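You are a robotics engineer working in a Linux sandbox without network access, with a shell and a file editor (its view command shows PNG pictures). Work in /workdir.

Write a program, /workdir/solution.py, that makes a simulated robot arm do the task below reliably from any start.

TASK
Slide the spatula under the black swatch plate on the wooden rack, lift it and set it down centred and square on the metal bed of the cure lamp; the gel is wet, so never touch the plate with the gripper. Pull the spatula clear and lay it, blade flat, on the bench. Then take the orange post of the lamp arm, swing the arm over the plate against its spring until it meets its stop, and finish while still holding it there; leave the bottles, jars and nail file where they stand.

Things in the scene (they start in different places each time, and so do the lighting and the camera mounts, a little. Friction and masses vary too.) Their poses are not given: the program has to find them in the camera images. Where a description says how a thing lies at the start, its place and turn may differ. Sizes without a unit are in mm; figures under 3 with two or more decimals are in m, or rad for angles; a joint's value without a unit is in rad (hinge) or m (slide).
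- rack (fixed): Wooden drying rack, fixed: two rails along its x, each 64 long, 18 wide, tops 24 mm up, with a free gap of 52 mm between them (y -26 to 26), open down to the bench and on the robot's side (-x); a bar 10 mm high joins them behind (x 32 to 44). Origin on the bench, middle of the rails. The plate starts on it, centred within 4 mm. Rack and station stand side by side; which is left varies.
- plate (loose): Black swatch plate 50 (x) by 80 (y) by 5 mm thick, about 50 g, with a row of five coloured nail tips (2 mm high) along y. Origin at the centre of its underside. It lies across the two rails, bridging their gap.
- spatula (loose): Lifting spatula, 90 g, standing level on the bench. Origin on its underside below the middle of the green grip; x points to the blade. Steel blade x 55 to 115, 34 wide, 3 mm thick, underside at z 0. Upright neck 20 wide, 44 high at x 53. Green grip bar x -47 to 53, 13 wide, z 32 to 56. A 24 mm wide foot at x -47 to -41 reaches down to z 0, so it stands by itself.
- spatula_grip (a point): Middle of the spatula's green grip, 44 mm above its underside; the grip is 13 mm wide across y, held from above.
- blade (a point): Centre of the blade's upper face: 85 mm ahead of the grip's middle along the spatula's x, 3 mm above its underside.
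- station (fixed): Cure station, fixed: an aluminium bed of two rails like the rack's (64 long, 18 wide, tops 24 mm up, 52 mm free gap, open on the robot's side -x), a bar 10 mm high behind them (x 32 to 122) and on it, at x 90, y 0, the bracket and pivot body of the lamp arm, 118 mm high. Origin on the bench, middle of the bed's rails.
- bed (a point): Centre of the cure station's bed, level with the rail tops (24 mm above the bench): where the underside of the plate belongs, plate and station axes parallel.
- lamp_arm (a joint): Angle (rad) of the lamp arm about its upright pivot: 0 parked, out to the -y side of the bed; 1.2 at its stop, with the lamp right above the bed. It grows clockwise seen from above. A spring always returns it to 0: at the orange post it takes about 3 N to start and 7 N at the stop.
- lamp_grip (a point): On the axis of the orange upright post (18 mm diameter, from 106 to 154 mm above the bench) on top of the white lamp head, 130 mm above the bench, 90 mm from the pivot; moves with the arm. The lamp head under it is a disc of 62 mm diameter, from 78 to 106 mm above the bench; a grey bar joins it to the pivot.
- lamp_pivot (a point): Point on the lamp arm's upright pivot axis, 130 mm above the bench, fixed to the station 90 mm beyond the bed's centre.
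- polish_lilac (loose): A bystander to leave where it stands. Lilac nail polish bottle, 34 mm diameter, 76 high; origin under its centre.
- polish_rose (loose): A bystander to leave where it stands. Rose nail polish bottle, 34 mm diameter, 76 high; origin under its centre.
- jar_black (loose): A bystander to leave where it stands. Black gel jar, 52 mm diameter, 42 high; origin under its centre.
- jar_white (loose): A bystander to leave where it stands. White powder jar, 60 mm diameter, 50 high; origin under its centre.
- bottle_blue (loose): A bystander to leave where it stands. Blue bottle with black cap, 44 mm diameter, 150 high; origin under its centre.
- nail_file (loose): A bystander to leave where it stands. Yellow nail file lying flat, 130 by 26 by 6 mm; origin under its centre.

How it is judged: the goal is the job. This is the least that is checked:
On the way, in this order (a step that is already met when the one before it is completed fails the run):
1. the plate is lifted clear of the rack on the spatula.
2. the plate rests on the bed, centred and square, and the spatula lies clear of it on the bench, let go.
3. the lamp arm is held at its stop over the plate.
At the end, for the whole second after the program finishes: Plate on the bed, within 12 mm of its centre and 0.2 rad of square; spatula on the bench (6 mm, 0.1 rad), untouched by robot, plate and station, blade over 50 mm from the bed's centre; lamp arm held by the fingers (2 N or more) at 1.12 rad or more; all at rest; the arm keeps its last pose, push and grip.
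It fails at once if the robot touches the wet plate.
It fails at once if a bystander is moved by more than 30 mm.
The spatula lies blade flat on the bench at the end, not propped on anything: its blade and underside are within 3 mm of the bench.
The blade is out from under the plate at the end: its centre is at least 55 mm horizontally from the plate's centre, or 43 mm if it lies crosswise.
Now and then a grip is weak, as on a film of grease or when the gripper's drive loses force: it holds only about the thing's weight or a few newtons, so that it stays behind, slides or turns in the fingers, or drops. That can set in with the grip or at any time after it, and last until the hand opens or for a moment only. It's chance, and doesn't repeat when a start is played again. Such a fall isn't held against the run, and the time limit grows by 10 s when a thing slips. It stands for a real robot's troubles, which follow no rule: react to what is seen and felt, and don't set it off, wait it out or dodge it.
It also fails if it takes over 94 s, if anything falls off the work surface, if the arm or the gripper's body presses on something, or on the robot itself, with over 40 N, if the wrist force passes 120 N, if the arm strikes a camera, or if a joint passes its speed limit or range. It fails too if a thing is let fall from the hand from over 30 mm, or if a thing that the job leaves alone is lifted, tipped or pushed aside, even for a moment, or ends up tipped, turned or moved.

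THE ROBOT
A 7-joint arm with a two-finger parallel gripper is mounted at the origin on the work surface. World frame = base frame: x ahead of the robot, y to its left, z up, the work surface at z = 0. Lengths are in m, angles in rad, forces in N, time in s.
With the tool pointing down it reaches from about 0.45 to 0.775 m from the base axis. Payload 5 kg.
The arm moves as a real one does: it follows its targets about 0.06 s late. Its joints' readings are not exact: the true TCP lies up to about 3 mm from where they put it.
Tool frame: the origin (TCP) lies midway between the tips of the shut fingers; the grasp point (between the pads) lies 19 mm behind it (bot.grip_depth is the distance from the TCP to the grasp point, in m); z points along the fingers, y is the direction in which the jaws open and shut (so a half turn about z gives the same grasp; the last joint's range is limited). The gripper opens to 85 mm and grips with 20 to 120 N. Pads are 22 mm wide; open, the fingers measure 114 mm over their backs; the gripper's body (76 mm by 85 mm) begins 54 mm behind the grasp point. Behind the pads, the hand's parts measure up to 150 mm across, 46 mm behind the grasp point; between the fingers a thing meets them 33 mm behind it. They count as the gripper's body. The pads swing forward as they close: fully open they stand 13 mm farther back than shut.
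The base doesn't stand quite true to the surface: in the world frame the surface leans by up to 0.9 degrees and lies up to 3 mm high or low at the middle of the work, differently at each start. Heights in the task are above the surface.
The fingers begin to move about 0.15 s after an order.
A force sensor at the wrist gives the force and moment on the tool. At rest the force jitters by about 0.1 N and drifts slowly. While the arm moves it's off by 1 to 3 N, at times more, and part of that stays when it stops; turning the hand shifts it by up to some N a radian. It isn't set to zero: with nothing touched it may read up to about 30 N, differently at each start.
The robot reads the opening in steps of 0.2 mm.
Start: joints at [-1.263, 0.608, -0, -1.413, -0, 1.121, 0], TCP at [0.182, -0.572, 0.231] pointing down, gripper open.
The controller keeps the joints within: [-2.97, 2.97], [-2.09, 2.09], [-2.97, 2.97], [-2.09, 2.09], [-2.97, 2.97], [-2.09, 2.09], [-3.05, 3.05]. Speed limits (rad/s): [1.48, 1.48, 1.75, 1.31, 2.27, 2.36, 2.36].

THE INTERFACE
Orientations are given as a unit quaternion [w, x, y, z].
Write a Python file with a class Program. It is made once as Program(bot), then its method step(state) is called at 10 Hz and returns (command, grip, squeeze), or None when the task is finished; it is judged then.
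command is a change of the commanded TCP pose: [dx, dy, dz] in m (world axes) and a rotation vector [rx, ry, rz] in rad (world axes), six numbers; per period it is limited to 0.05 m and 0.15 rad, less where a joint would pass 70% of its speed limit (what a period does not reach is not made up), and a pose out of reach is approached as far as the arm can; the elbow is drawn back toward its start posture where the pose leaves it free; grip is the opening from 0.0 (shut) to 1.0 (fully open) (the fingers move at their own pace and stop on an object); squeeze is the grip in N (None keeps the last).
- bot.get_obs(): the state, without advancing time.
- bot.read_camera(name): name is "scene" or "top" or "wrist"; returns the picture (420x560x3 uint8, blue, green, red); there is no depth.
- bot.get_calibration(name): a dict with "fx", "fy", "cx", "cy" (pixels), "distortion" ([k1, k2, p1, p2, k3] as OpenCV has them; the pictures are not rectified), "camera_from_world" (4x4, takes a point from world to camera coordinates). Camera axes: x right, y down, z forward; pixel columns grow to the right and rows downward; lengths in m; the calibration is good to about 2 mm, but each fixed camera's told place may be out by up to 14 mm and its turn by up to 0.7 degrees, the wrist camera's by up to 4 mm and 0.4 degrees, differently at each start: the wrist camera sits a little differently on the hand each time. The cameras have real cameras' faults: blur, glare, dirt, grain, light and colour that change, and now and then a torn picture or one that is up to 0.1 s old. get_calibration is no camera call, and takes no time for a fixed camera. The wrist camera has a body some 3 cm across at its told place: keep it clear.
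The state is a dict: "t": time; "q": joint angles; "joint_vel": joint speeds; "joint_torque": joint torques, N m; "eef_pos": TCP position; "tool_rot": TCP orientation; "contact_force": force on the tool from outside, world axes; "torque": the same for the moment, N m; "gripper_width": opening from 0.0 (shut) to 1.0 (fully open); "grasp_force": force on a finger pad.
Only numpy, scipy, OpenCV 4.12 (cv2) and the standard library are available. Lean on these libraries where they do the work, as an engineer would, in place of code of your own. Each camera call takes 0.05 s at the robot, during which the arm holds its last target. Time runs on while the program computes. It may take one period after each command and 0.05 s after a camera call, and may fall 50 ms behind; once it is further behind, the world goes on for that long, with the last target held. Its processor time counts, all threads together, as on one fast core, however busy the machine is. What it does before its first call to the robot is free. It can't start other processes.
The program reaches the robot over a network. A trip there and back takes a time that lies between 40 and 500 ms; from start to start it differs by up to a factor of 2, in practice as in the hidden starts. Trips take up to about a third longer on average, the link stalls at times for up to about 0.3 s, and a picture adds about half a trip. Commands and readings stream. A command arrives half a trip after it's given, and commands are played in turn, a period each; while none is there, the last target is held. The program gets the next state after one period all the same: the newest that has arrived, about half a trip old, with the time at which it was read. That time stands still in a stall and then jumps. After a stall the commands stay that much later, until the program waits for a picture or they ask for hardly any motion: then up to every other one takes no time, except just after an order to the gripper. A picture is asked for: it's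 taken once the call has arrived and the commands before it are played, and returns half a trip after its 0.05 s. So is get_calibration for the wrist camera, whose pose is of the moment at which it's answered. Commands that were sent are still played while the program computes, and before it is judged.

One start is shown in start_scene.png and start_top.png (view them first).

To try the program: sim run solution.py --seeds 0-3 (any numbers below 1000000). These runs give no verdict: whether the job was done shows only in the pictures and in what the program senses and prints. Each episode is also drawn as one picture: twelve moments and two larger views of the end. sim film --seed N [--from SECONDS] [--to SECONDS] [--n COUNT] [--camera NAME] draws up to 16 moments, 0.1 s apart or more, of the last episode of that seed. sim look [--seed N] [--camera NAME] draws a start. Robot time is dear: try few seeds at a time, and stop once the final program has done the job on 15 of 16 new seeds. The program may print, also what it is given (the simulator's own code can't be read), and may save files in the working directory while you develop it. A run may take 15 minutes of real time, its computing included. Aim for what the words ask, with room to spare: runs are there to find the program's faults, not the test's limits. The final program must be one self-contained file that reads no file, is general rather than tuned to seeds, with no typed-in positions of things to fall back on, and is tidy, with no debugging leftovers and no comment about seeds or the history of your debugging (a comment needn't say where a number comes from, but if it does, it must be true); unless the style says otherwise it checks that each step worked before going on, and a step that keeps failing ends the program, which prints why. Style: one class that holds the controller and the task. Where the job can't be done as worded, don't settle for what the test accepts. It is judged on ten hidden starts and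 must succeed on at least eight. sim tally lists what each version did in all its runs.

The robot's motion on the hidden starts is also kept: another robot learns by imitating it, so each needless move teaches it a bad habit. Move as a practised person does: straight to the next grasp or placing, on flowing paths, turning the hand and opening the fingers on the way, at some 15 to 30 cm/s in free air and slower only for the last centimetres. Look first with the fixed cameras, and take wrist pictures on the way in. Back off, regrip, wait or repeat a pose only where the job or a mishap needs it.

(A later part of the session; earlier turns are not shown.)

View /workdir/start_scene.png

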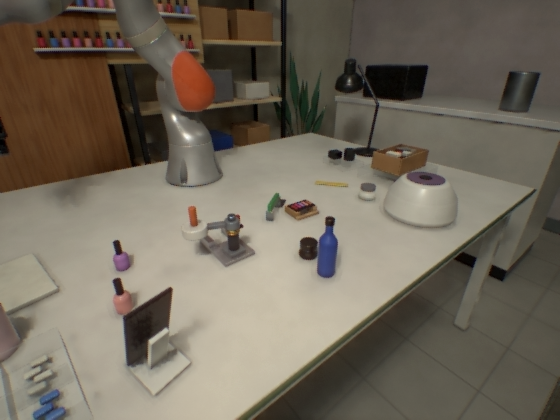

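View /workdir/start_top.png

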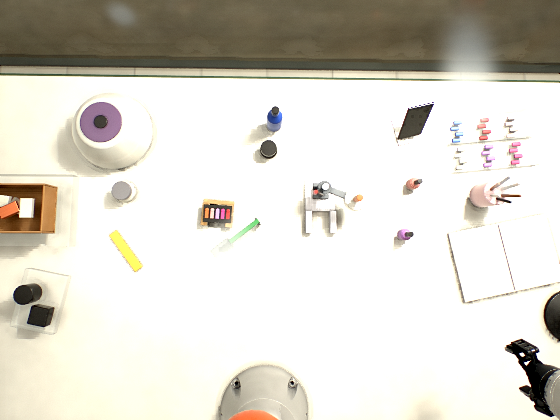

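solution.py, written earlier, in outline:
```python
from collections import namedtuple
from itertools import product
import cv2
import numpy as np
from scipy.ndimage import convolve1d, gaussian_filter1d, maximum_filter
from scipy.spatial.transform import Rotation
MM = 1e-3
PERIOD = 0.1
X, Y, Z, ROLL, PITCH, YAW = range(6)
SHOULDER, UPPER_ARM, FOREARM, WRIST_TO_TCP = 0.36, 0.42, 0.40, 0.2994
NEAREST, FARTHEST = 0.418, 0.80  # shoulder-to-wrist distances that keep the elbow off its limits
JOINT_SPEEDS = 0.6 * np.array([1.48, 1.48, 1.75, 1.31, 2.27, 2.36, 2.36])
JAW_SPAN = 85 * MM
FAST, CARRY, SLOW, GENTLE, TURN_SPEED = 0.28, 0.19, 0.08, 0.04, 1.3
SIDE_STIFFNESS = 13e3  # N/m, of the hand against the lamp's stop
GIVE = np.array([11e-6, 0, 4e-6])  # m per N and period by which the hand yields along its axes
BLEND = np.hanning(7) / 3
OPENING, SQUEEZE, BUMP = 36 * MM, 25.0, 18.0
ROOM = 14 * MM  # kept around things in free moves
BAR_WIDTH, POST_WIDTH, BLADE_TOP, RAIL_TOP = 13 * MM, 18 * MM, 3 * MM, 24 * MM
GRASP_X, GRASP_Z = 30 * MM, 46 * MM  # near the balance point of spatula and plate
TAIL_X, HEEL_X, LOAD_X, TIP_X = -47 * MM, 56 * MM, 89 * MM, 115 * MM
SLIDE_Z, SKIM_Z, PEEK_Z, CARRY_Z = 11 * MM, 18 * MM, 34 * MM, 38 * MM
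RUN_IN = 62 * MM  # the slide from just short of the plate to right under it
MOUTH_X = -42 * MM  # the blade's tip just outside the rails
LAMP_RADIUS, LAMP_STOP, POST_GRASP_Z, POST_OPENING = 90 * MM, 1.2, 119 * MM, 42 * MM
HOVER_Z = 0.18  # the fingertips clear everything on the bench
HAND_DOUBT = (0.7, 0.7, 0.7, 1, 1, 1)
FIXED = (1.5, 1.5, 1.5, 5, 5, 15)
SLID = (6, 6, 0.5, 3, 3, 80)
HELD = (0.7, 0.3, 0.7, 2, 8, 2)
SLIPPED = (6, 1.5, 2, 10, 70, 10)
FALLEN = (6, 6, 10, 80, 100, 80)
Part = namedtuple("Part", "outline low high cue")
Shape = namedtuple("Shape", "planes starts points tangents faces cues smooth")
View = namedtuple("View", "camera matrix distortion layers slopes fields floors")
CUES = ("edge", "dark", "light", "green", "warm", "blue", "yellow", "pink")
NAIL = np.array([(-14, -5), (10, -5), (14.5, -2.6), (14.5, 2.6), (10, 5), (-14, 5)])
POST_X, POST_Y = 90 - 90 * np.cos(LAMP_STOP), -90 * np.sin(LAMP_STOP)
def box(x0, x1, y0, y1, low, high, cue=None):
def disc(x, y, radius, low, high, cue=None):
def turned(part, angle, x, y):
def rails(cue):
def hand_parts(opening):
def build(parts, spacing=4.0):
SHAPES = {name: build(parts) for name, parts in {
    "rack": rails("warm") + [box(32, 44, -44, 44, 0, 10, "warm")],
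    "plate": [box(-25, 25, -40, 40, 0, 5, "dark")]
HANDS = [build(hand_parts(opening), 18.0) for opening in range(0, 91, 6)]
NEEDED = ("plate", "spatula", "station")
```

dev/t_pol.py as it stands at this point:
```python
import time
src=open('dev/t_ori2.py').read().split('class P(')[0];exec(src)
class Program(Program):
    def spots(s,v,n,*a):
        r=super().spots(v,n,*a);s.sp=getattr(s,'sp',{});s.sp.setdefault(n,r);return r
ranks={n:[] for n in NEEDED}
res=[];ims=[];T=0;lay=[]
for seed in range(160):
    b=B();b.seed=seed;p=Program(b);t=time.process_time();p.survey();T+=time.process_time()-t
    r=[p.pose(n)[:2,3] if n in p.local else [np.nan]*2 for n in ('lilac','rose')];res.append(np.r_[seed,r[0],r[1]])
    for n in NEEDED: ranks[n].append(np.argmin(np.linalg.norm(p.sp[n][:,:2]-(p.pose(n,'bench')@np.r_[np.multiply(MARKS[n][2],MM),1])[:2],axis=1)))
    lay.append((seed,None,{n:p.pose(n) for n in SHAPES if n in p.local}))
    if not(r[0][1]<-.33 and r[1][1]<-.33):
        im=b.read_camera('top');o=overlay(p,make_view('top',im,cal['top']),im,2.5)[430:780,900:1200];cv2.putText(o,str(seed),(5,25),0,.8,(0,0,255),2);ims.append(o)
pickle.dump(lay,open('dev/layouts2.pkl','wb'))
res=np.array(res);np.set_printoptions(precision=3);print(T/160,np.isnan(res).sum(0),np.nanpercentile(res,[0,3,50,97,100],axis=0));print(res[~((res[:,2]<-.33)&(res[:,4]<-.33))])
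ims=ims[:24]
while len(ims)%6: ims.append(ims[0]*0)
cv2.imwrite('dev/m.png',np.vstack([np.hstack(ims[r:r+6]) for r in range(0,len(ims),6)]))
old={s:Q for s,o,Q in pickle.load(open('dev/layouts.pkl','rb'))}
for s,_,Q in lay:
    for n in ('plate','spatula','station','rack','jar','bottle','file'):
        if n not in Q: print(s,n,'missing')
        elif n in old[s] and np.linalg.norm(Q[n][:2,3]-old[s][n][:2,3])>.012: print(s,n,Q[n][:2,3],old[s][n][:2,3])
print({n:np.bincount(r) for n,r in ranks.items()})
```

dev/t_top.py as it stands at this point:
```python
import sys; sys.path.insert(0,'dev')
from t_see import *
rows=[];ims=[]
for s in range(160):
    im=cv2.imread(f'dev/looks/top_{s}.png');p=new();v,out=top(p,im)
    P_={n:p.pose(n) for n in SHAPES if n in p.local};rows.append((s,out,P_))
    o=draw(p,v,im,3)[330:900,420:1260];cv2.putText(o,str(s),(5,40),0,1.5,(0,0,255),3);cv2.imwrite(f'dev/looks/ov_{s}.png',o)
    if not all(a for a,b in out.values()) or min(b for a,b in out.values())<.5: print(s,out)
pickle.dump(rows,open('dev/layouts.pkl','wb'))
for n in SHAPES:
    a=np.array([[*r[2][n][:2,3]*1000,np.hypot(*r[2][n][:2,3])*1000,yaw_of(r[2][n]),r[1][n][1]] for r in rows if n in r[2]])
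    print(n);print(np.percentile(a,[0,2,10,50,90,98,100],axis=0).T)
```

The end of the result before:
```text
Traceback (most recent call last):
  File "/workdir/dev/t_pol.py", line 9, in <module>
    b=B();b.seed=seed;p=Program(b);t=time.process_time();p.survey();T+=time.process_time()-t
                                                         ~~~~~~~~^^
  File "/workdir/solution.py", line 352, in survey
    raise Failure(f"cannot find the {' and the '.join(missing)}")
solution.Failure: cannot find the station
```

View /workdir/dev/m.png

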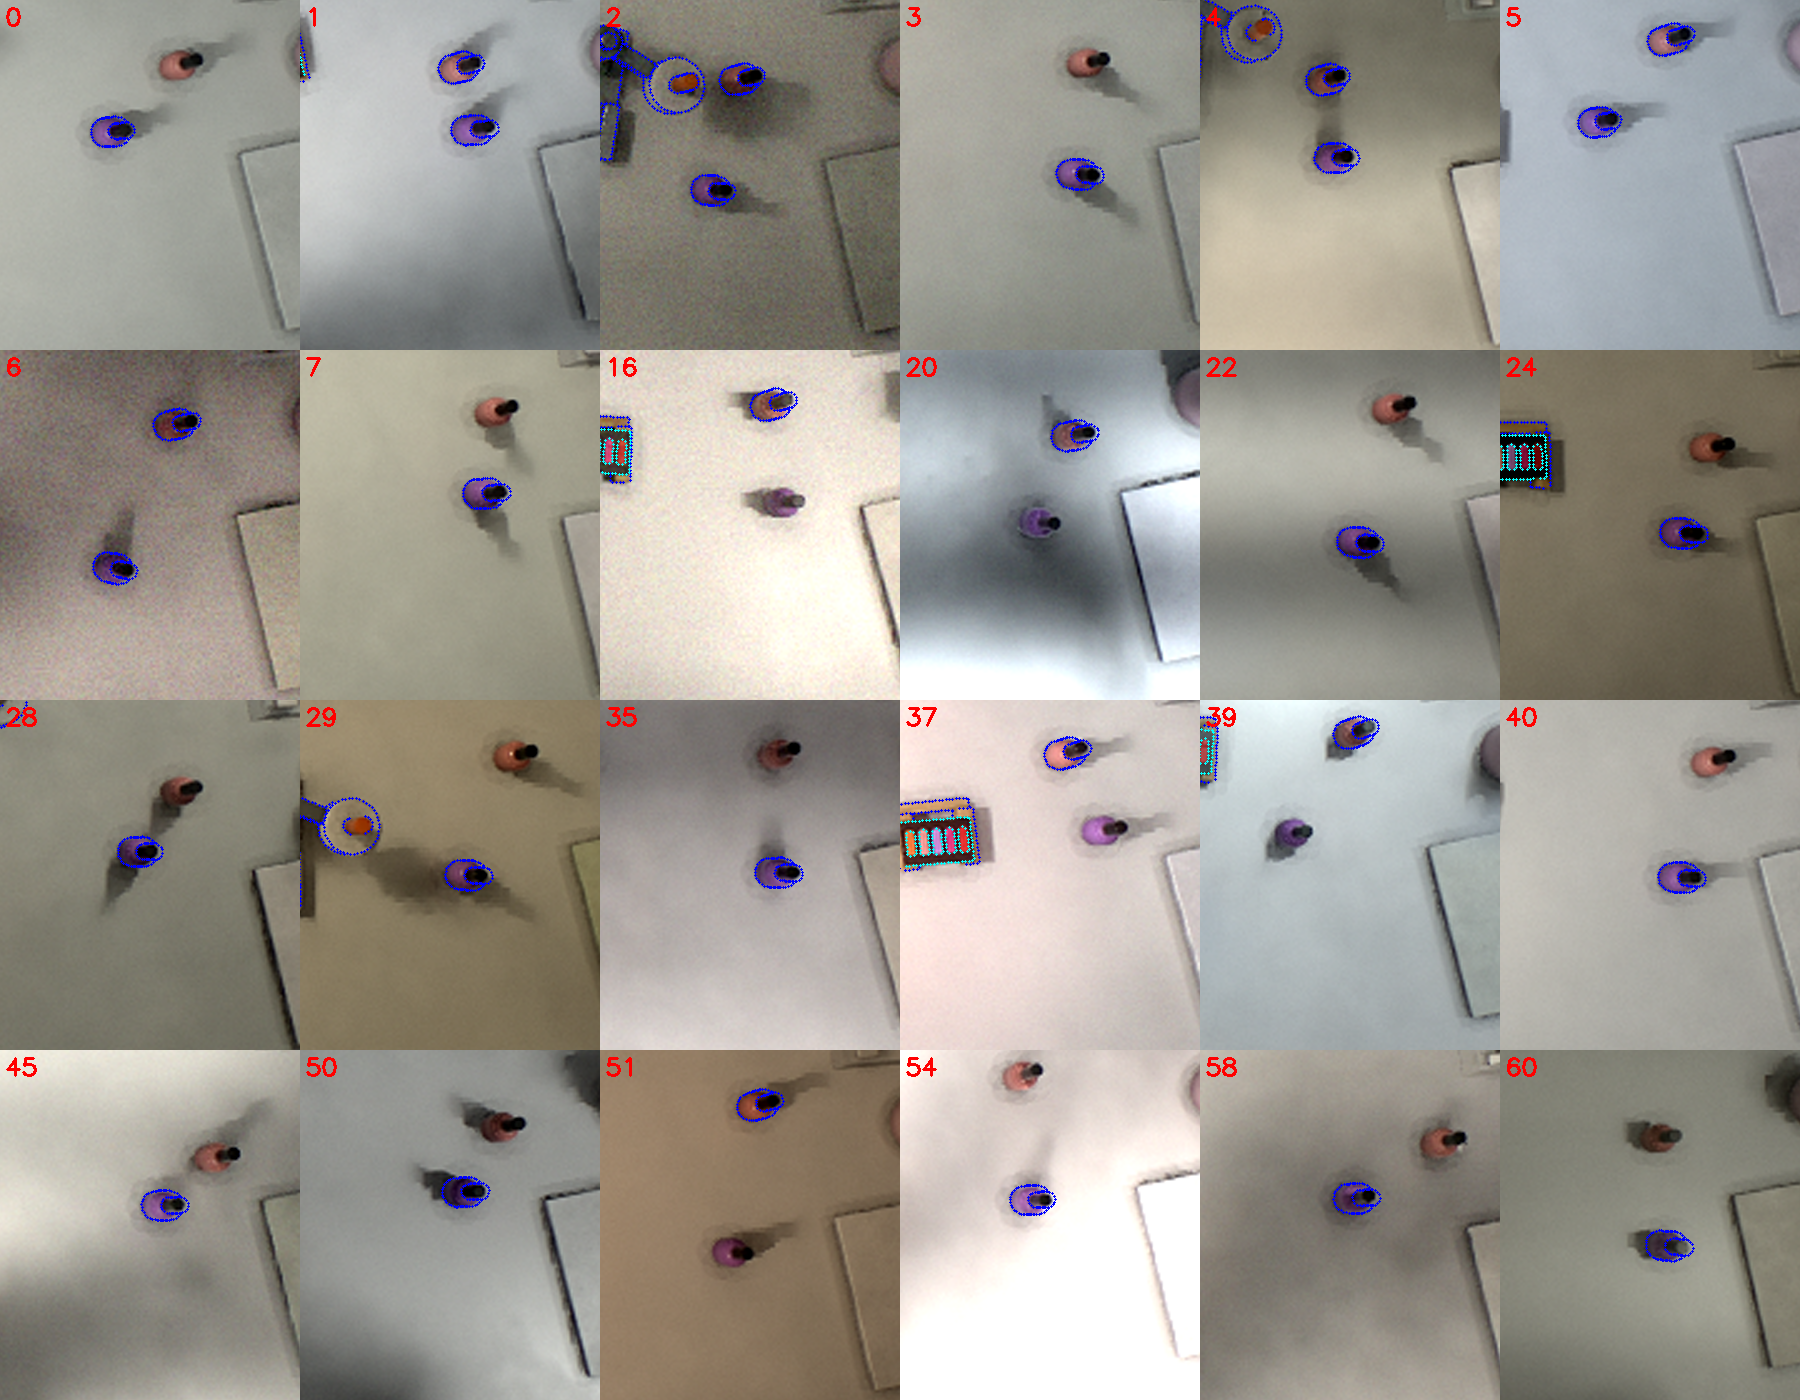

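```bash
cd /workdir; cat > dev/t_st.py <<'E'
src=open('dev/t_ori2.py').read().split('class P(')[0];exec(src)
old={s:Q for s,o,Q in pickle.load(open('dev/layouts.pkl','rb'))}
class P(Program):
    def spots(s,v,n,*a):
        r=super().spots(v,n,*a);s.sp=getattr(s,'sp',{});s.sp.setdefault(n,r);return r
    def refine(s,v,n,*a):
        r=super().refine(v,n,*a);s.sh=getattr(s,'sh',{});s.sh[n,v.camera]=max(s.sh.get((n,v.camera),0),r[0]);return r
ims=[];R={n:[] for n in NEEDED};S={n:[] for n in NEEDED}
for seed in range(160):
    b=B();b.seed=seed;p=P(b)
    try: p.survey();bad=False
    except Failure: bad=True
    for n in NEEDED:
        d=np.linalg.norm(p.sp[n][:,:2]+(.6,0)-(old[seed][n]@np.r_[np.multiply(MARKS[n][2],MM),1])[:2],axis=1);r=np.argmin(d);R[n].append(r);S[n].append(p.sh[n,'top'])
        off=n in p.local and np.linalg.norm(p.pose(n)[:2,3]-old[seed][n][:2,3])>.012
        if (bad and n=='station') or off or r>=MARKS[n][3]-1 and n!='spatula' or p.sh[n,'top']<.55:
            print(seed,n,bad,off,'rank',r,'d %.3f'%d[r],'share %.2f'%p.sh[n,'top']);im=b.read_camera('top');o=overlay(p,make_view('top',im,cal['top']),im,2)[220:640,250:900];cv2.putText(o,str(seed),(5,25),0,.8,(0,0,255),2);ims.append(o)
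for n in NEEDED: print(n,np.bincount(R[n]),np.sort(S[n])[:6]*100)
ims=ims[:9]
while len(ims)%3 or not ims: ims.append(np.zeros((420,650,3),np.uint8))
cv2.imwrite('dev/m.png',np.vstack([np.hstack(ims[r:r+3]) for r in range(0,len(ims),3)]))
E
OMP_NUM_THREADS=1 python3 dev/t_st.py
```

View /workdir/dev/m.png

```text
0 plate False True rank 2 d 0.018 share 0.87
0 spatula False True rank 0 d 0.027 share 0.91
1 plate False True rank 0 d 0.017 share 0.96
1 spatula False True rank 1 d 0.017 share 0.95
1 station False True rank 0 d 0.012 share 0.81
2 plate False True rank 0 d 0.019 share 0.93
2 spatula False True rank 0 d 0.029 share 0.90
2 station False True rank 0 d 0.019 share 0.78
3 plate False True rank 0 d 0.018 share 0.96
3 spatula False True rank 0 d 0.049 share 0.91
3 station False True rank 0 d 0.009 share 0.82
4 plate False True rank 0 d 0.022 share 0.91
4 spatula False True rank 1 d 0.037 share 0.82
5 station False True rank 0 d 0.009 share 0.76
6 plate False True rank 0 d 0.020 share 0.92
6 spatula False True rank 0 d 0.027 share 0.95
6 station False True rank 0 d 0.013 share 0.80
7 spatula False True rank 0 d 0.019 share 0.85
7 station False True rank 0 d 0.010 share 0.80
8 plate False True rank 0 d 0.018 share 0.89
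8 spatula False True rank 1 d 0.030 share 0.80
8 station False True rank 0 d 0.009 share 0.89
9 plate False True rank 0 d 0.017 share 0.89
9 spatula False True rank 2 d 0.007 share 0.92
9 station False True rank 0 d 0.013 share 0.75
10 plate False True rank 0 d 0.016 share 0.95
10 spatula False True rank 2 d 0.009 share 0.95
11 plate False True rank 6 d 0.023 share 0.91
11 spatula False True rank 1 d 0.016 share 0.90
11 station False True rank 0 d 0.022 share 0.73
12 spatula False True rank 1 d 0.034 share 0.87
12 station False True rank 0 d 0.014 share 0.83
13 plate False True rank 0 d 0.017 share 0.98
13 station False True rank 0 d 0.010 share 0.82
14 plate False True rank 0 d 0.017 share 0.89
14 spatula False True rank 0 d 0.016 share 0.94
14 station False True rank 0 d 0.015 share 0.72
15 plate False True rank 0 d 0.023 share 0.95
15 station False True rank 0 d 0.013 share 0.78
16 plate False True rank 0 d 0.022 share 0.96
16 station False True rank 0 d 0.012 share 0.76
17 plate False True rank 0 d 0.019 share 0.93
17 spatula False True rank 2 d 0.004 share 0.95
17 station False True rank 0 d 0.023 share 0.80
18 spatula False True rank 0 d 0.030 share 0.91
18 station False True rank 0 d 0.008 share 0.70
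19 plate False True rank 0 d 0.015 share 0.98
19 spatula False True rank 1 d 0.034 share 0.95
19 station False True rank 0 d 0.013 share 0.80
20 plate False True rank 0 d 0.016 share 0.84
20 spatula False True rank 0 d 0.035 share 0.89
20 station False True rank 0 d 0.011 share 0.77
21 plate False True rank 0 d 0.017 share 0.88
22 spatula False True rank 1 d 0.035 share 0.55
22 station False True rank 0 d 0.009 share 0.83
23 plate False True rank 0 d 0.020 share 0.91
23 spatula False True rank 2 d 0.017 share 0.88
23 station False True rank 0 d 0.011 share 0.84
24 plate False True rank 0 d 0.018 share 0.93
24 spatula False True rank 1 d 0.026 share 0.82
24 station False True rank 0 d 0.010 share 0.85
25 plate False True rank 0 d 0.023 share 0.89
25 spatula False True rank 2 d 0.022 share 0.92
25 station False True rank 0 d 0.015 share 0.74
26 plate False True rank 0 d 0.020 share 0.91
26 spatula False True rank 0 d 0.024 share 0.94
27 spatula False True rank 0 d 0.031 share 0.85
27 station False True rank 0 d 0.008 share 0.82
28 plate False True rank 0 d 0.018 share 1.00
28 spatula False True rank 1 d 0.027 share 0.76
29 plate False True rank 0 d 0.023 share 1.00
29 spatula False True rank 0 d 0.031 share 0.82
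29 station False True rank 0 d 0.022 share 0.80
30 plate False True rank 0 d 0.020 share 0.96
30 spatula False True rank 1 d 0.038 share 0.79
30 station False True rank 0 d 0.020 share 0.77
31 plate False True rank 0 d 0.014 share 0.89
31 spatula False True rank 1 d 0.016 share 0.85
31 station False True rank 0 d 0.010 share 0.79
32 station False True rank 0 d 0.011 share 0.88
33 plate False True rank 0 d 0.016 share 0.88
33 station False True rank 0 d 0.014 share 0.81
34 plate False True rank 0 d 0.021 share 1.00
34 spatula False True rank 0 d 0.026 share 0.88
35 plate False True rank 0 d 0.022 share 0.86
35 spatula False True rank 1 d 0.017 share 0.87
35 station False True rank 0 d 0.013 share 0.78
36 plate False True rank 0 d 0.013 share 0.89
36 spatula False True rank 0 d 0.034 share 0.94
37 plate False True rank 0 d 0.023 share 0.98
37 station False True rank 0 d 0.012 share 0.85
38 plate False True rank 0 d 0.018 share 0.92
38 spatula False True rank 1 d 0.021 share 0.93
39 spatula False True rank 0 d 0.028 share 0.82
40 spatula False True rank 0 d 0.037 share 0.94
41 plate False True rank 0 d 0.019 share 1.00
41 spatula False True rank 1 d 0.026 share 0.77
42 plate False True rank 0 d 0.016 share 0.85
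42 spatula False True rank 2 d 0.023 share 0.93
43 plate False True rank 0 d 0.018 share 0.91
43 spatula False True rank 0 d 0.031 share 0.96
43 station False True rank 0 d 0.013 share 0.77
44 plate False True rank 0 d 0.020 share 0.89
44 spatula False True rank 2 d 0.011 share 0.74
44 station False True rank 0 d 0.009 share 0.85
45 plate False True rank 0 d 0.020 share 0.98
45 spatula False True rank 0 d 0.019 share 0.94
46 plate False True rank 0 d 0.019 share 0.97
46 spatula False True rank 0 d 0.037 share 0.96
47 plate False True rank 0 d 0.020 share 0.99
47 spatula False True rank 2 d 0.021 share 0.74
47 station False True rank 0 d 0.015 share 0.84
48 plate False True rank 0 d 0.016 share 0.95
48 station False True rank 0 d 0.015 share 0.77
49 plate False True rank 0 d 0.019 share 0.85
49 spatula False True rank 0 d 0.030 share 0.90
50 plate False True rank 0 d 0.022 share 0.92
50 spatula False True rank 2 d 0.018 share 0.90
51 spatula False True rank 0 d 0.031 share 0.94
51 station False True rank 0 d 0.012 share 0.82
52 station False True rank 0 d 0.012 share 0.82
53 plate False True rank 0 d 0.016 share 0.97
53 spatula False True rank 0 d 0.025 share 0.81
53 station False True rank 0 d 0.017 share 0.82
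54 spatula False True rank 2 d 0.017 share 0.91
54 station False True rank 0 d 0.011 share 0.82
55 plate False True rank 0 d 0.015 share 0.91
55 spatula False True rank 2 d 0.030 share 0.87
55 station False True rank 0 d 0.012 share 0.83
56 plate False True rank 0 d 0.021 share 0.91
56 spatula False True rank 1 d 0.020 share 0.61
56 station False True rank 0 d 0.012 share 0.63
57 plate False True rank 0 d 0.018 share 0.87
57 station False True rank 0 d 0.018 share 0.85
58 plate False True rank 0 d 0.019 share 0.99
58 spatula False True rank 2 d 0.016 share 0.87
58 station False True rank 0 d 0.016 share 0.73
60 plate False True rank 0 d 0.018 share 0.90
60 spatula False True rank 0 d 0.022 share 0.90
60 station False True rank 0 d 0.014 share 0.81
61 spatula False True rank 1 d 0.033 share 0.70
61 station False True rank 0 d 0.010 share 0.84
62 plate False True rank 1 d 0.020 share 0.91
62 spatula False True rank 0 d 0.025 share 0.94
62 station False True rank 0 d 0.014 share 0.77
63 spatula False True rank 0 d 0.031 share 0.78
63 station False True rank 0 d 0.011 share 0.75
64 plate False True rank 0 d 0.019 share 0.94
64 spatula False True rank 2 d 0.023 share 0.89
64 station False True rank 0 d 0.012 share 0.78
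65 plate False True rank 0 d 0.015 share 0.85
65 spatula False True rank 1 d 0.006 share 0.86
65 station False True rank 0 d 0.013 share 0.74
66 plate False True rank 0 d 0.017 share 0.91
66 spatula False True rank 0 d 0.038 share 0.81
66 station False True rank 0 d 0.013 share 0.85
67 plate False True rank 0 d 0.017 share 0.98
67 spatula False True rank 0 d 0.026 share 0.96
67 station False True rank 0 d 0.013 share 0.78
68 plate False True rank 0 d 0.021 share 0.95
68 station False True rank 0 d 0.019 share 0.77
69 plate False True rank 0 d 0.019 share 0.98
69 spatula False True rank 2 d 0.007 share 0.91
69 station False False rank 0 d 0.013 share 0.55
70 plate False True rank 0 d 0.018 share 0.93
71 plate False True rank 0 d 0.016 share 0.95
73 plate False True rank 0 d 0.021 share 0.88
74 station False True rank 0 d 0.011 share 0.79
75 plate False True rank 0 d 0.019 share 0.88
75 spatula False True rank 1 d 0.033 share 0.69
75 station False True rank 0 d 0.012 share 0.87
76 plate False True rank 0 d 0.017 share 0.91
77 plate False True rank 0 d 0.017 share 0.95
77 station False True rank 0 d 0.012 share 0.83
78 plate True True rank 0 d 0.016 share 0.93
78 spatula True True rank 0 d 0.040 share 0.81
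78 station True False rank 2 d 0.014 share 0.42
79 plate False True rank 0 d 0.019 share 0.92
79 spatula False True rank 1 d 0.031 share 0.95
79 station False True rank 0 d 0.011 share 0.81
80 spatula False True rank 1 d 0.036 share 0.94
80 station False True rank 0 d 0.008 share 0.82
82 plate False True rank 0 d 0.018 share 0.93
82 spatula False True rank 1 d 0.036 share 0.92
82 station False True rank 0 d 0.012 share 0.78
83 plate False True rank 0 d 0.017 share 0.91
83 station False True rank 0 d 0.019 share 0.87
84 plate False True rank 0 d 0.018 share 0.95
84 spatula False True rank 0 d 0.033 share 0.83
84 station False True rank 0 d 0.008 share 0.85
85 plate False True rank 0 d 0.013 share 0.91
85 spatula False True rank 1 d 0.043 share 0.88
85 station False True rank 0 d 0.012 share 0.87
86 plate False True rank 0 d 0.019 share 0.89
86 spatula False True rank 1 d 0.016 share 0.78
87 plate False True rank 0 d 0.014 share 0.91
87 spatula False True rank 2 d 0.015 share 0.56
87 station False True rank 0 d 0.007 share 0.82
88 plate False True rank 0 d 0.017 share 0.93
88 spatula False True rank 1 d 0.033 share 0.91
88 station False True rank 0 d 0.014 share 0.84
89 plate False True rank 0 d 0.018 share 0.91
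89 station False True rank 0 d 0.007 share 0.85
90 plate False True rank 0 d 0.023 share 0.99
90 spatula False True rank 0 d 0.025 share 0.66
90 station False True rank 0 d 0.013 share 0.85
91 plate False True rank 0 d 0.020 share 0.90
91 spatula False True rank 0 d 0.031 share 0.79
92 plate False True rank 0 d 0.018 share 1.00
92 station False True rank 0 d 0.011 share 0.84
93 plate False True rank 0 d 0.017 share 0.91
93 spatula False True rank 0 d 0.025 share 0.65
93 station False True rank 0 d 0.008 share 0.85
94 plate False True rank 0 d 0.012 share 0.93
94 spatula False True rank 1 d 0.039 share 0.77
94 station False True rank 0 d 0.011 share 0.77
95 plate False True rank 0 d 0.015 share 0.91
95 spatula False True rank 0 d 0.040 share 0.93
95 station False True rank 0 d 0.010 share 0.81
96 plate False True rank 0 d 0.019 share 0.99
96 station False True rank 0 d 0.013 share 0.82
97 plate False True rank 0 d 0.015 share 1.00
97 spatula False True rank 0 d 0.026 share 0.94
97 station False True rank 0 d 0.010 share 0.81
98 plate False True rank 0 d 0.016 share 0.90
98 spatula False True rank 0 d 0.028 share 0.93
98 station False True rank 0 d 0.011 share 0.79
99 plate False True rank 0 d 0.015 share 0.91
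99 spatula False True rank 1 d 0.020 share 0.84
99 station False True rank 0 d 0.015 share 0.78
100 plate False True rank 0 d 0.024 share 0.93
100 spatula False True rank 1 d 0.018 share 0.95
101 plate False True rank 0 d 0.021 share 0.91
101 spatula False True rank 2 d 0.023 share 0.89
102 plate False True rank 0 d 0.019 share 1.00
102 station False True rank 0 d 0.016 share 0.77
103 plate False True rank 0 d 0.019 share 0.90
103 spatula False True rank 0 d 0.016 share 0.93
103 station False True rank 0 d 0.012 share 0.81
104 plate False True rank 0 d 0.015 share 0.97
105 plate False True rank 0 d 0.021 share 0.88
105 spatula False True rank 0 d 0.021 share 0.88
106 plate False True rank 0 d 0.018 share 0.96
106 spatula False True rank 0 d 0.018 share 0.89
106 station False True rank 0 d 0.009 share 0.84
107 plate False True rank 0 d 0.020 share 0.99
107 spatula False True rank 0 d 0.027 share 0.92
107 station False True rank 2 d 0.008 share 0.83
108 spatula False True rank 1 d 0.018 share 0.87
108 station False True rank 0 d 0.022 share 0.80
109 spatula False True rank 1 d 0.040 share 0.99
109 station False True rank 0 d 0.010 share 0.81
110 station False True rank 0 d 0.010 share 0.78
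111 plate False True rank 0 d 0.020 share 0.93
111 spatula False True rank 0 d 0.019 share 0.95
112 plate False True rank 0 d 0.019 share 0.85
112 spatula False True rank 1 d 0.022 share 0.93
112 station False True rank 0 d 0.013 share 0.81
113 plate False True rank 0 d 0.024 share 0.98
113 spatula False True rank 1 d 0.018 share 0.81
114 plate False True rank 0 d 0.020 share 0.95
114 spatula False True rank 2 d 0.007 share 0.81
114 station False True rank 0 d 0.012 share 0.86
115 plate False True rank 0 d 0.018 share 0.91
115 spatula False True rank 1 d 0.023 share 0.80
115 station False True rank 0 d 0.010 share 0.85
116 plate False True rank 0 d 0.015 share 0.82
116 spatula False True rank 2 d 0.012 share 0.90
116 station False True rank 2 d 0.013 share 0.84
117 plate False True rank 0 d 0.018 share 0.91
117 spatula False True rank 0 d 0.036 share 0.67
117 station False True rank 0 d 0.020 share 0.76
118 station False True rank 1 d 0.011 share 0.85
119 plate False True rank 0 d 0.020 share 0.97
119 spatula False True rank 0 d 0.023 share 0.90
119 station False True rank 0 d 0.018 share 0.86
120 plate False True rank 0 d 0.020 share 1.00
120 spatula False True rank 1 d 0.020 share 0.83
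120 station False True rank 0 d 0.016 share 0.79
121 plate False True rank 0 d 0.025 share 0.91
121 spatula False True rank 1 d 0.028 share 0.93
121 station False True rank 0 d 0.019 share 0.82
122 plate False True rank 0 d 0.019 share 0.99
123 plate False True rank 3 d 0.018 share 0.90
123 spatula False True rank 0 d 0.027 share 0.87
123 station False True rank 0 d 0.014 share 0.84
124 plate False True rank 0 d 0.025 share 0.91
124 spatula False True rank 0 d 0.024 share 0.77
124 station False True rank 0 d 0.011 share 0.74
125 plate False True rank 0 d 0.017 share 0.93
125 spatula False True rank 13 d 0.029 share 0.88
125 station False True rank 0 d 0.015 share 0.80
126 plate False True rank 0 d 0.023 share 0.98
126 spatula False True rank 0 d 0.027 share 0.88
126 station False True rank 0 d 0.017 share 0.87
127 plate False True rank 0 d 0.022 share 0.95
127 spatula False True rank 1 d 0.021 share 0.84
127 station False True rank 0 d 0.015 share 0.82
128 plate False True rank 0 d 0.014 share 0.87
128 spatula False True rank 2 d 0.013 share 0.90
128 station False True rank 0 d 0.015 share 0.82
129 plate False True rank 0 d 0.017 share 0.93
129 spatula False True rank 0 d 0.019 share 0.90
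130 plate False True rank 0 d 0.020 share 0.99
130 spatula False True rank 0 d 0.035 share 0.54
130 station False True rank 0 d 0.014 share 0.88
131 plate False True rank 0 d 0.015 share 0.99
131 spatula False True rank 1 d 0.026 share 0.93
131 station False True rank 0 d 0.011 share 0.83
133 plate False True rank 0 d 0.025 share 0.92
133 spatula False True rank 0 d 0.017 share 0.86
133 station False True rank 0 d 0.013 share 0.79
134 plate False True rank 0 d 0.020 share 0.88
134 spatula False True rank 3 d 0.013 share 0.94
134 station False True rank 0 d 0.009 share 0.80
135 plate False True rank 0 d 0.019 share 0.93
135 spatula False True rank 0 d 0.030 share 0.95
135 station False True rank 0 d 0.022 share 0.83
136 plate False True rank 0 d 0.018 share 0.91
136 station False True rank 0 d 0.014 share 0.87
137 plate False True rank 0 d 0.018 share 0.92
137 spatula False True rank 0 d 0.029 share 0.83
137 station False True rank 0 d 0.017 share 0.82
138 plate False True rank 0 d 0.018 share 0.95
138 spatula False True rank 2 d 0.021 share 0.91
139 plate False True rank 0 d 0.015 share 0.95
139 station False True rank 2 d 0.018 share 0.82
140 plate False True rank 0 d 0.018 share 0.92
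140 spatula False True rank 0 d 0.022 share 0.83
141 plate False True rank 0 d 0.023 share 0.91
142 spatula False True rank 0 d 0.033 share 0.88
143 plate False True rank 0 d 0.015 share 0.99
143 station False True rank 0 d 0.021 share 0.83
144 plate False True rank 0 d 0.016 share 0.92
144 spatula False True rank 1 d 0.030 share 0.86
145 plate False True rank 0 d 0.015 share 0.91
145 spatula False True rank 1 d 0.014 share 0.92
146 plate False True rank 0 d 0.015 share 0.91
146 spatula False True rank 2 d 0.014 share 0.91
146 station False True rank 0 d 0.015 share 0.82
147 plate False True rank 0 d 0.024 share 0.89
147 spatula False True rank 2 d 0.015 share 0.91
147 station False True rank 0 d 0.013 share 0.81
148 plate False True rank 0 d 0.024 share 0.89
148 spatula False True rank 1 d 0.027 share 0.85
148 station False True rank 0 d 0.011 share 0.84
149 plate False True rank 0 d 0.019 share 0.89
149 spatula False True rank 339 d 0.027 share 0.87
149 station False True rank 0 d 0.018 share 0.80
150 plate False True rank 0 d 0.023 share 0.95
150 spatula False True rank 1 d 0.021 share 0.88
150 station False True rank 0 d 0.014 share 0.78
151 plate False True rank 0 d 0.014 share 0.91
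151 spatula False True rank 1 d 0.021 share 0.88
151 station False True rank 0 d 0.009 share 0.83
152 plate False True rank 0 d 0.015 share 0.89
152 spatula False True rank 0 d 0.025 share 0.78
152 station False True rank 0 d 0.011 share 0.87
153 plate False True rank 0 d 0.020 share 0.97
153 spatula False True rank 1 d 0.033 share 0.88
153 station False True rank 0 d 0.020 share 0.88
154 plate False True rank 0 d 0.021 share 0.89
154 spatula False True rank 1 d 0.041 share 0.92
154 station False True rank 0 d 0.013 share 0.84
155 plate False True rank 0 d 0.019 share 0.93
155 spatula False True rank 0 d 0.023 share 0.96
156 plate False True rank 0 d 0.022 share 0.83
156 spatula False True rank 2 d 0.027 share 0.51
156 station False True rank 0 d 0.011 share 0.84
157 plate False True rank 0 d 0.011 share 1.00
157 spatula False True rank 0 d 0.030 share 0.92
158 spatula False True rank 1 d 0.023 share 0.91
158 station False True rank 0 d 0.010 share 0.83
159 plate False True rank 0 d 0.020 share 0.91
plate [155   2   1   1   0   0   1] [81.9 83.2 83.2 83.9 83.9 84.6]
spatula [63 57 36  1  0  0  0  0  0  0  0  0  0  1  0  0  0  0  0  0  0  0  0  0  0  0  0  0  0  0  0  0  0  0  0  1  0  0  0  0  0  0  0  0  0  0  0  0  0  0  0  0  0  0  0  0  0  0  0  0  0  0  0  0  0  0
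  0  0  0  0  0  0  0  0  0  0  0  0  0  0  0  0  0  0  0  0  0  0  0  0  0  0  0  0  0  0  0  0  0  0  0  0  0  0  0  0  0  0  0  0  0  0  0  0  0  0  0  0  0  0  0  0  0  0  0  0  0  0  0  0  0  0
  0  0  0  0  0  0  0  0  0  0  0  0  0  0  0  0  0  0  0  0  0  0  0  0  0  0  0  0  0  0  0  0  0  0  0  0  0  0  0  0  0  0  0  0  0  0  0  0  0  0  0  0  0  0  0  0  0  0  0  0  0  0  0  0  0  0
  0  0  0  0  0  0  0  0  0  0  0  0  0  0  0  0  0  0  0  0  0  0  0  0  0  0  0  0  0  0  0  0  0  0  0  0  0  0  0  0  0  0  0  0  0  0  0  0  0  0  0  0  0  0  0  0  0  0  0  0  0  0  0  0  0  0
  0  0  0  0  0  0  0  0  0  0  0  0  0  0  0  0  0  0  0  0  0  0  0  0  0  0  0  0  0  0  0  0  0  0  0  0  0  0  0  0  0  0  0  0  0  0  0  0  0  0  0  0  0  0  0  0  0  0  0  0  0  0  0  0  0  0
  0  0  0  0  0  0  0  0  0  1] [50.8 53.5 55.5 55.6 57.4 61.1]
station [153   1   6] [42.2 54.9 63.1 67.1 69.9 71.6]
```

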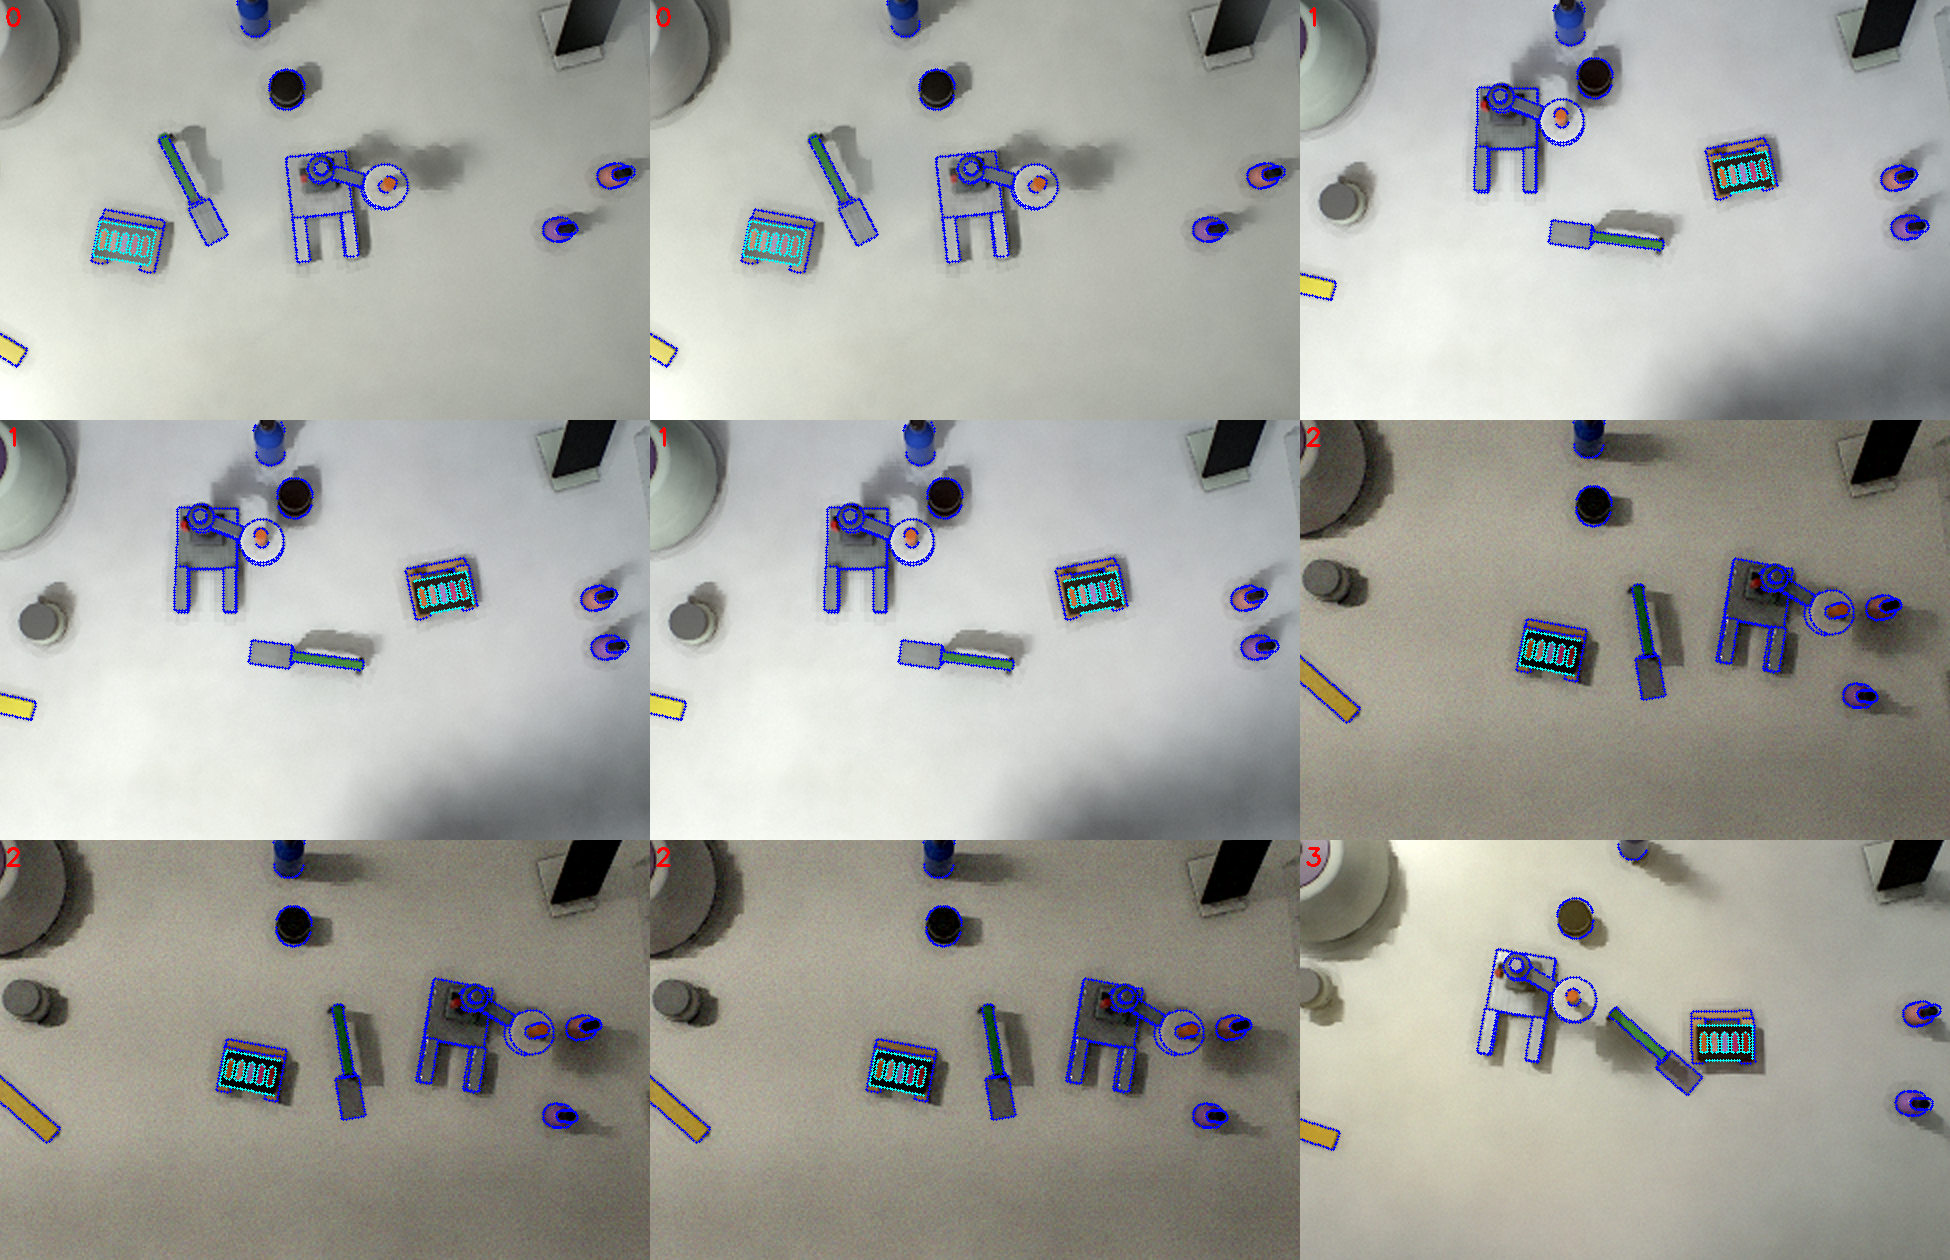

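```bash
cd /workdir; sed -i 's/>.012$/>.035/; s/^for seed in range(160)/for seed in (11,56,69,78,123,156)/' dev/t_st.py; sed -i "s/if (bad and n=='station') or off or.*/if n=='station':/" dev/t_st.py;  OMP_NUM_THREADS=1 python3 dev/t_st.py | head -6
python3 - <<'E'
import pickle,sys;sys.path.insert(0,'.')
from solution import *
rows=pickle.load(open('dev/layouts.pkl','rb'))
y=np.array([key_of(Q['station'])[5] for s,o,Q in rows]);print(np.sort(y)[[0,1,2,-3,-2,-1]],y[78],y[69],rows[78][1])
E
```

View /workdir/dev/m.png

```text
11 station False False rank 0 d 0.022 share 0.73
56 station False False rank 0 d 0.012 share 0.63
69 station False False rank 0 d 0.013 share 0.55
78 station True False rank 2 d 0.014 share 0.42
123 station False False rank 0 d 0.014 share 0.84
156 station False False rank 0 d 0.011 share 0.84
[-0.2388099  -0.22758429 -0.22161436  0.1876307   0.19933455  0.20273712] -0.0894256103686771 -0.05054195515304449 {'plate': (True, 0.93), 'rack': (True, 0.84), 'spatula': (True, 0.83), 'station': (True, 0.62), 'jar': (True, 0.92), 'bottle': (True, 1.0), 'lilac': (True, 0.94), 'rose': (True, 0.91), 'file': (True, 1.0)}
```

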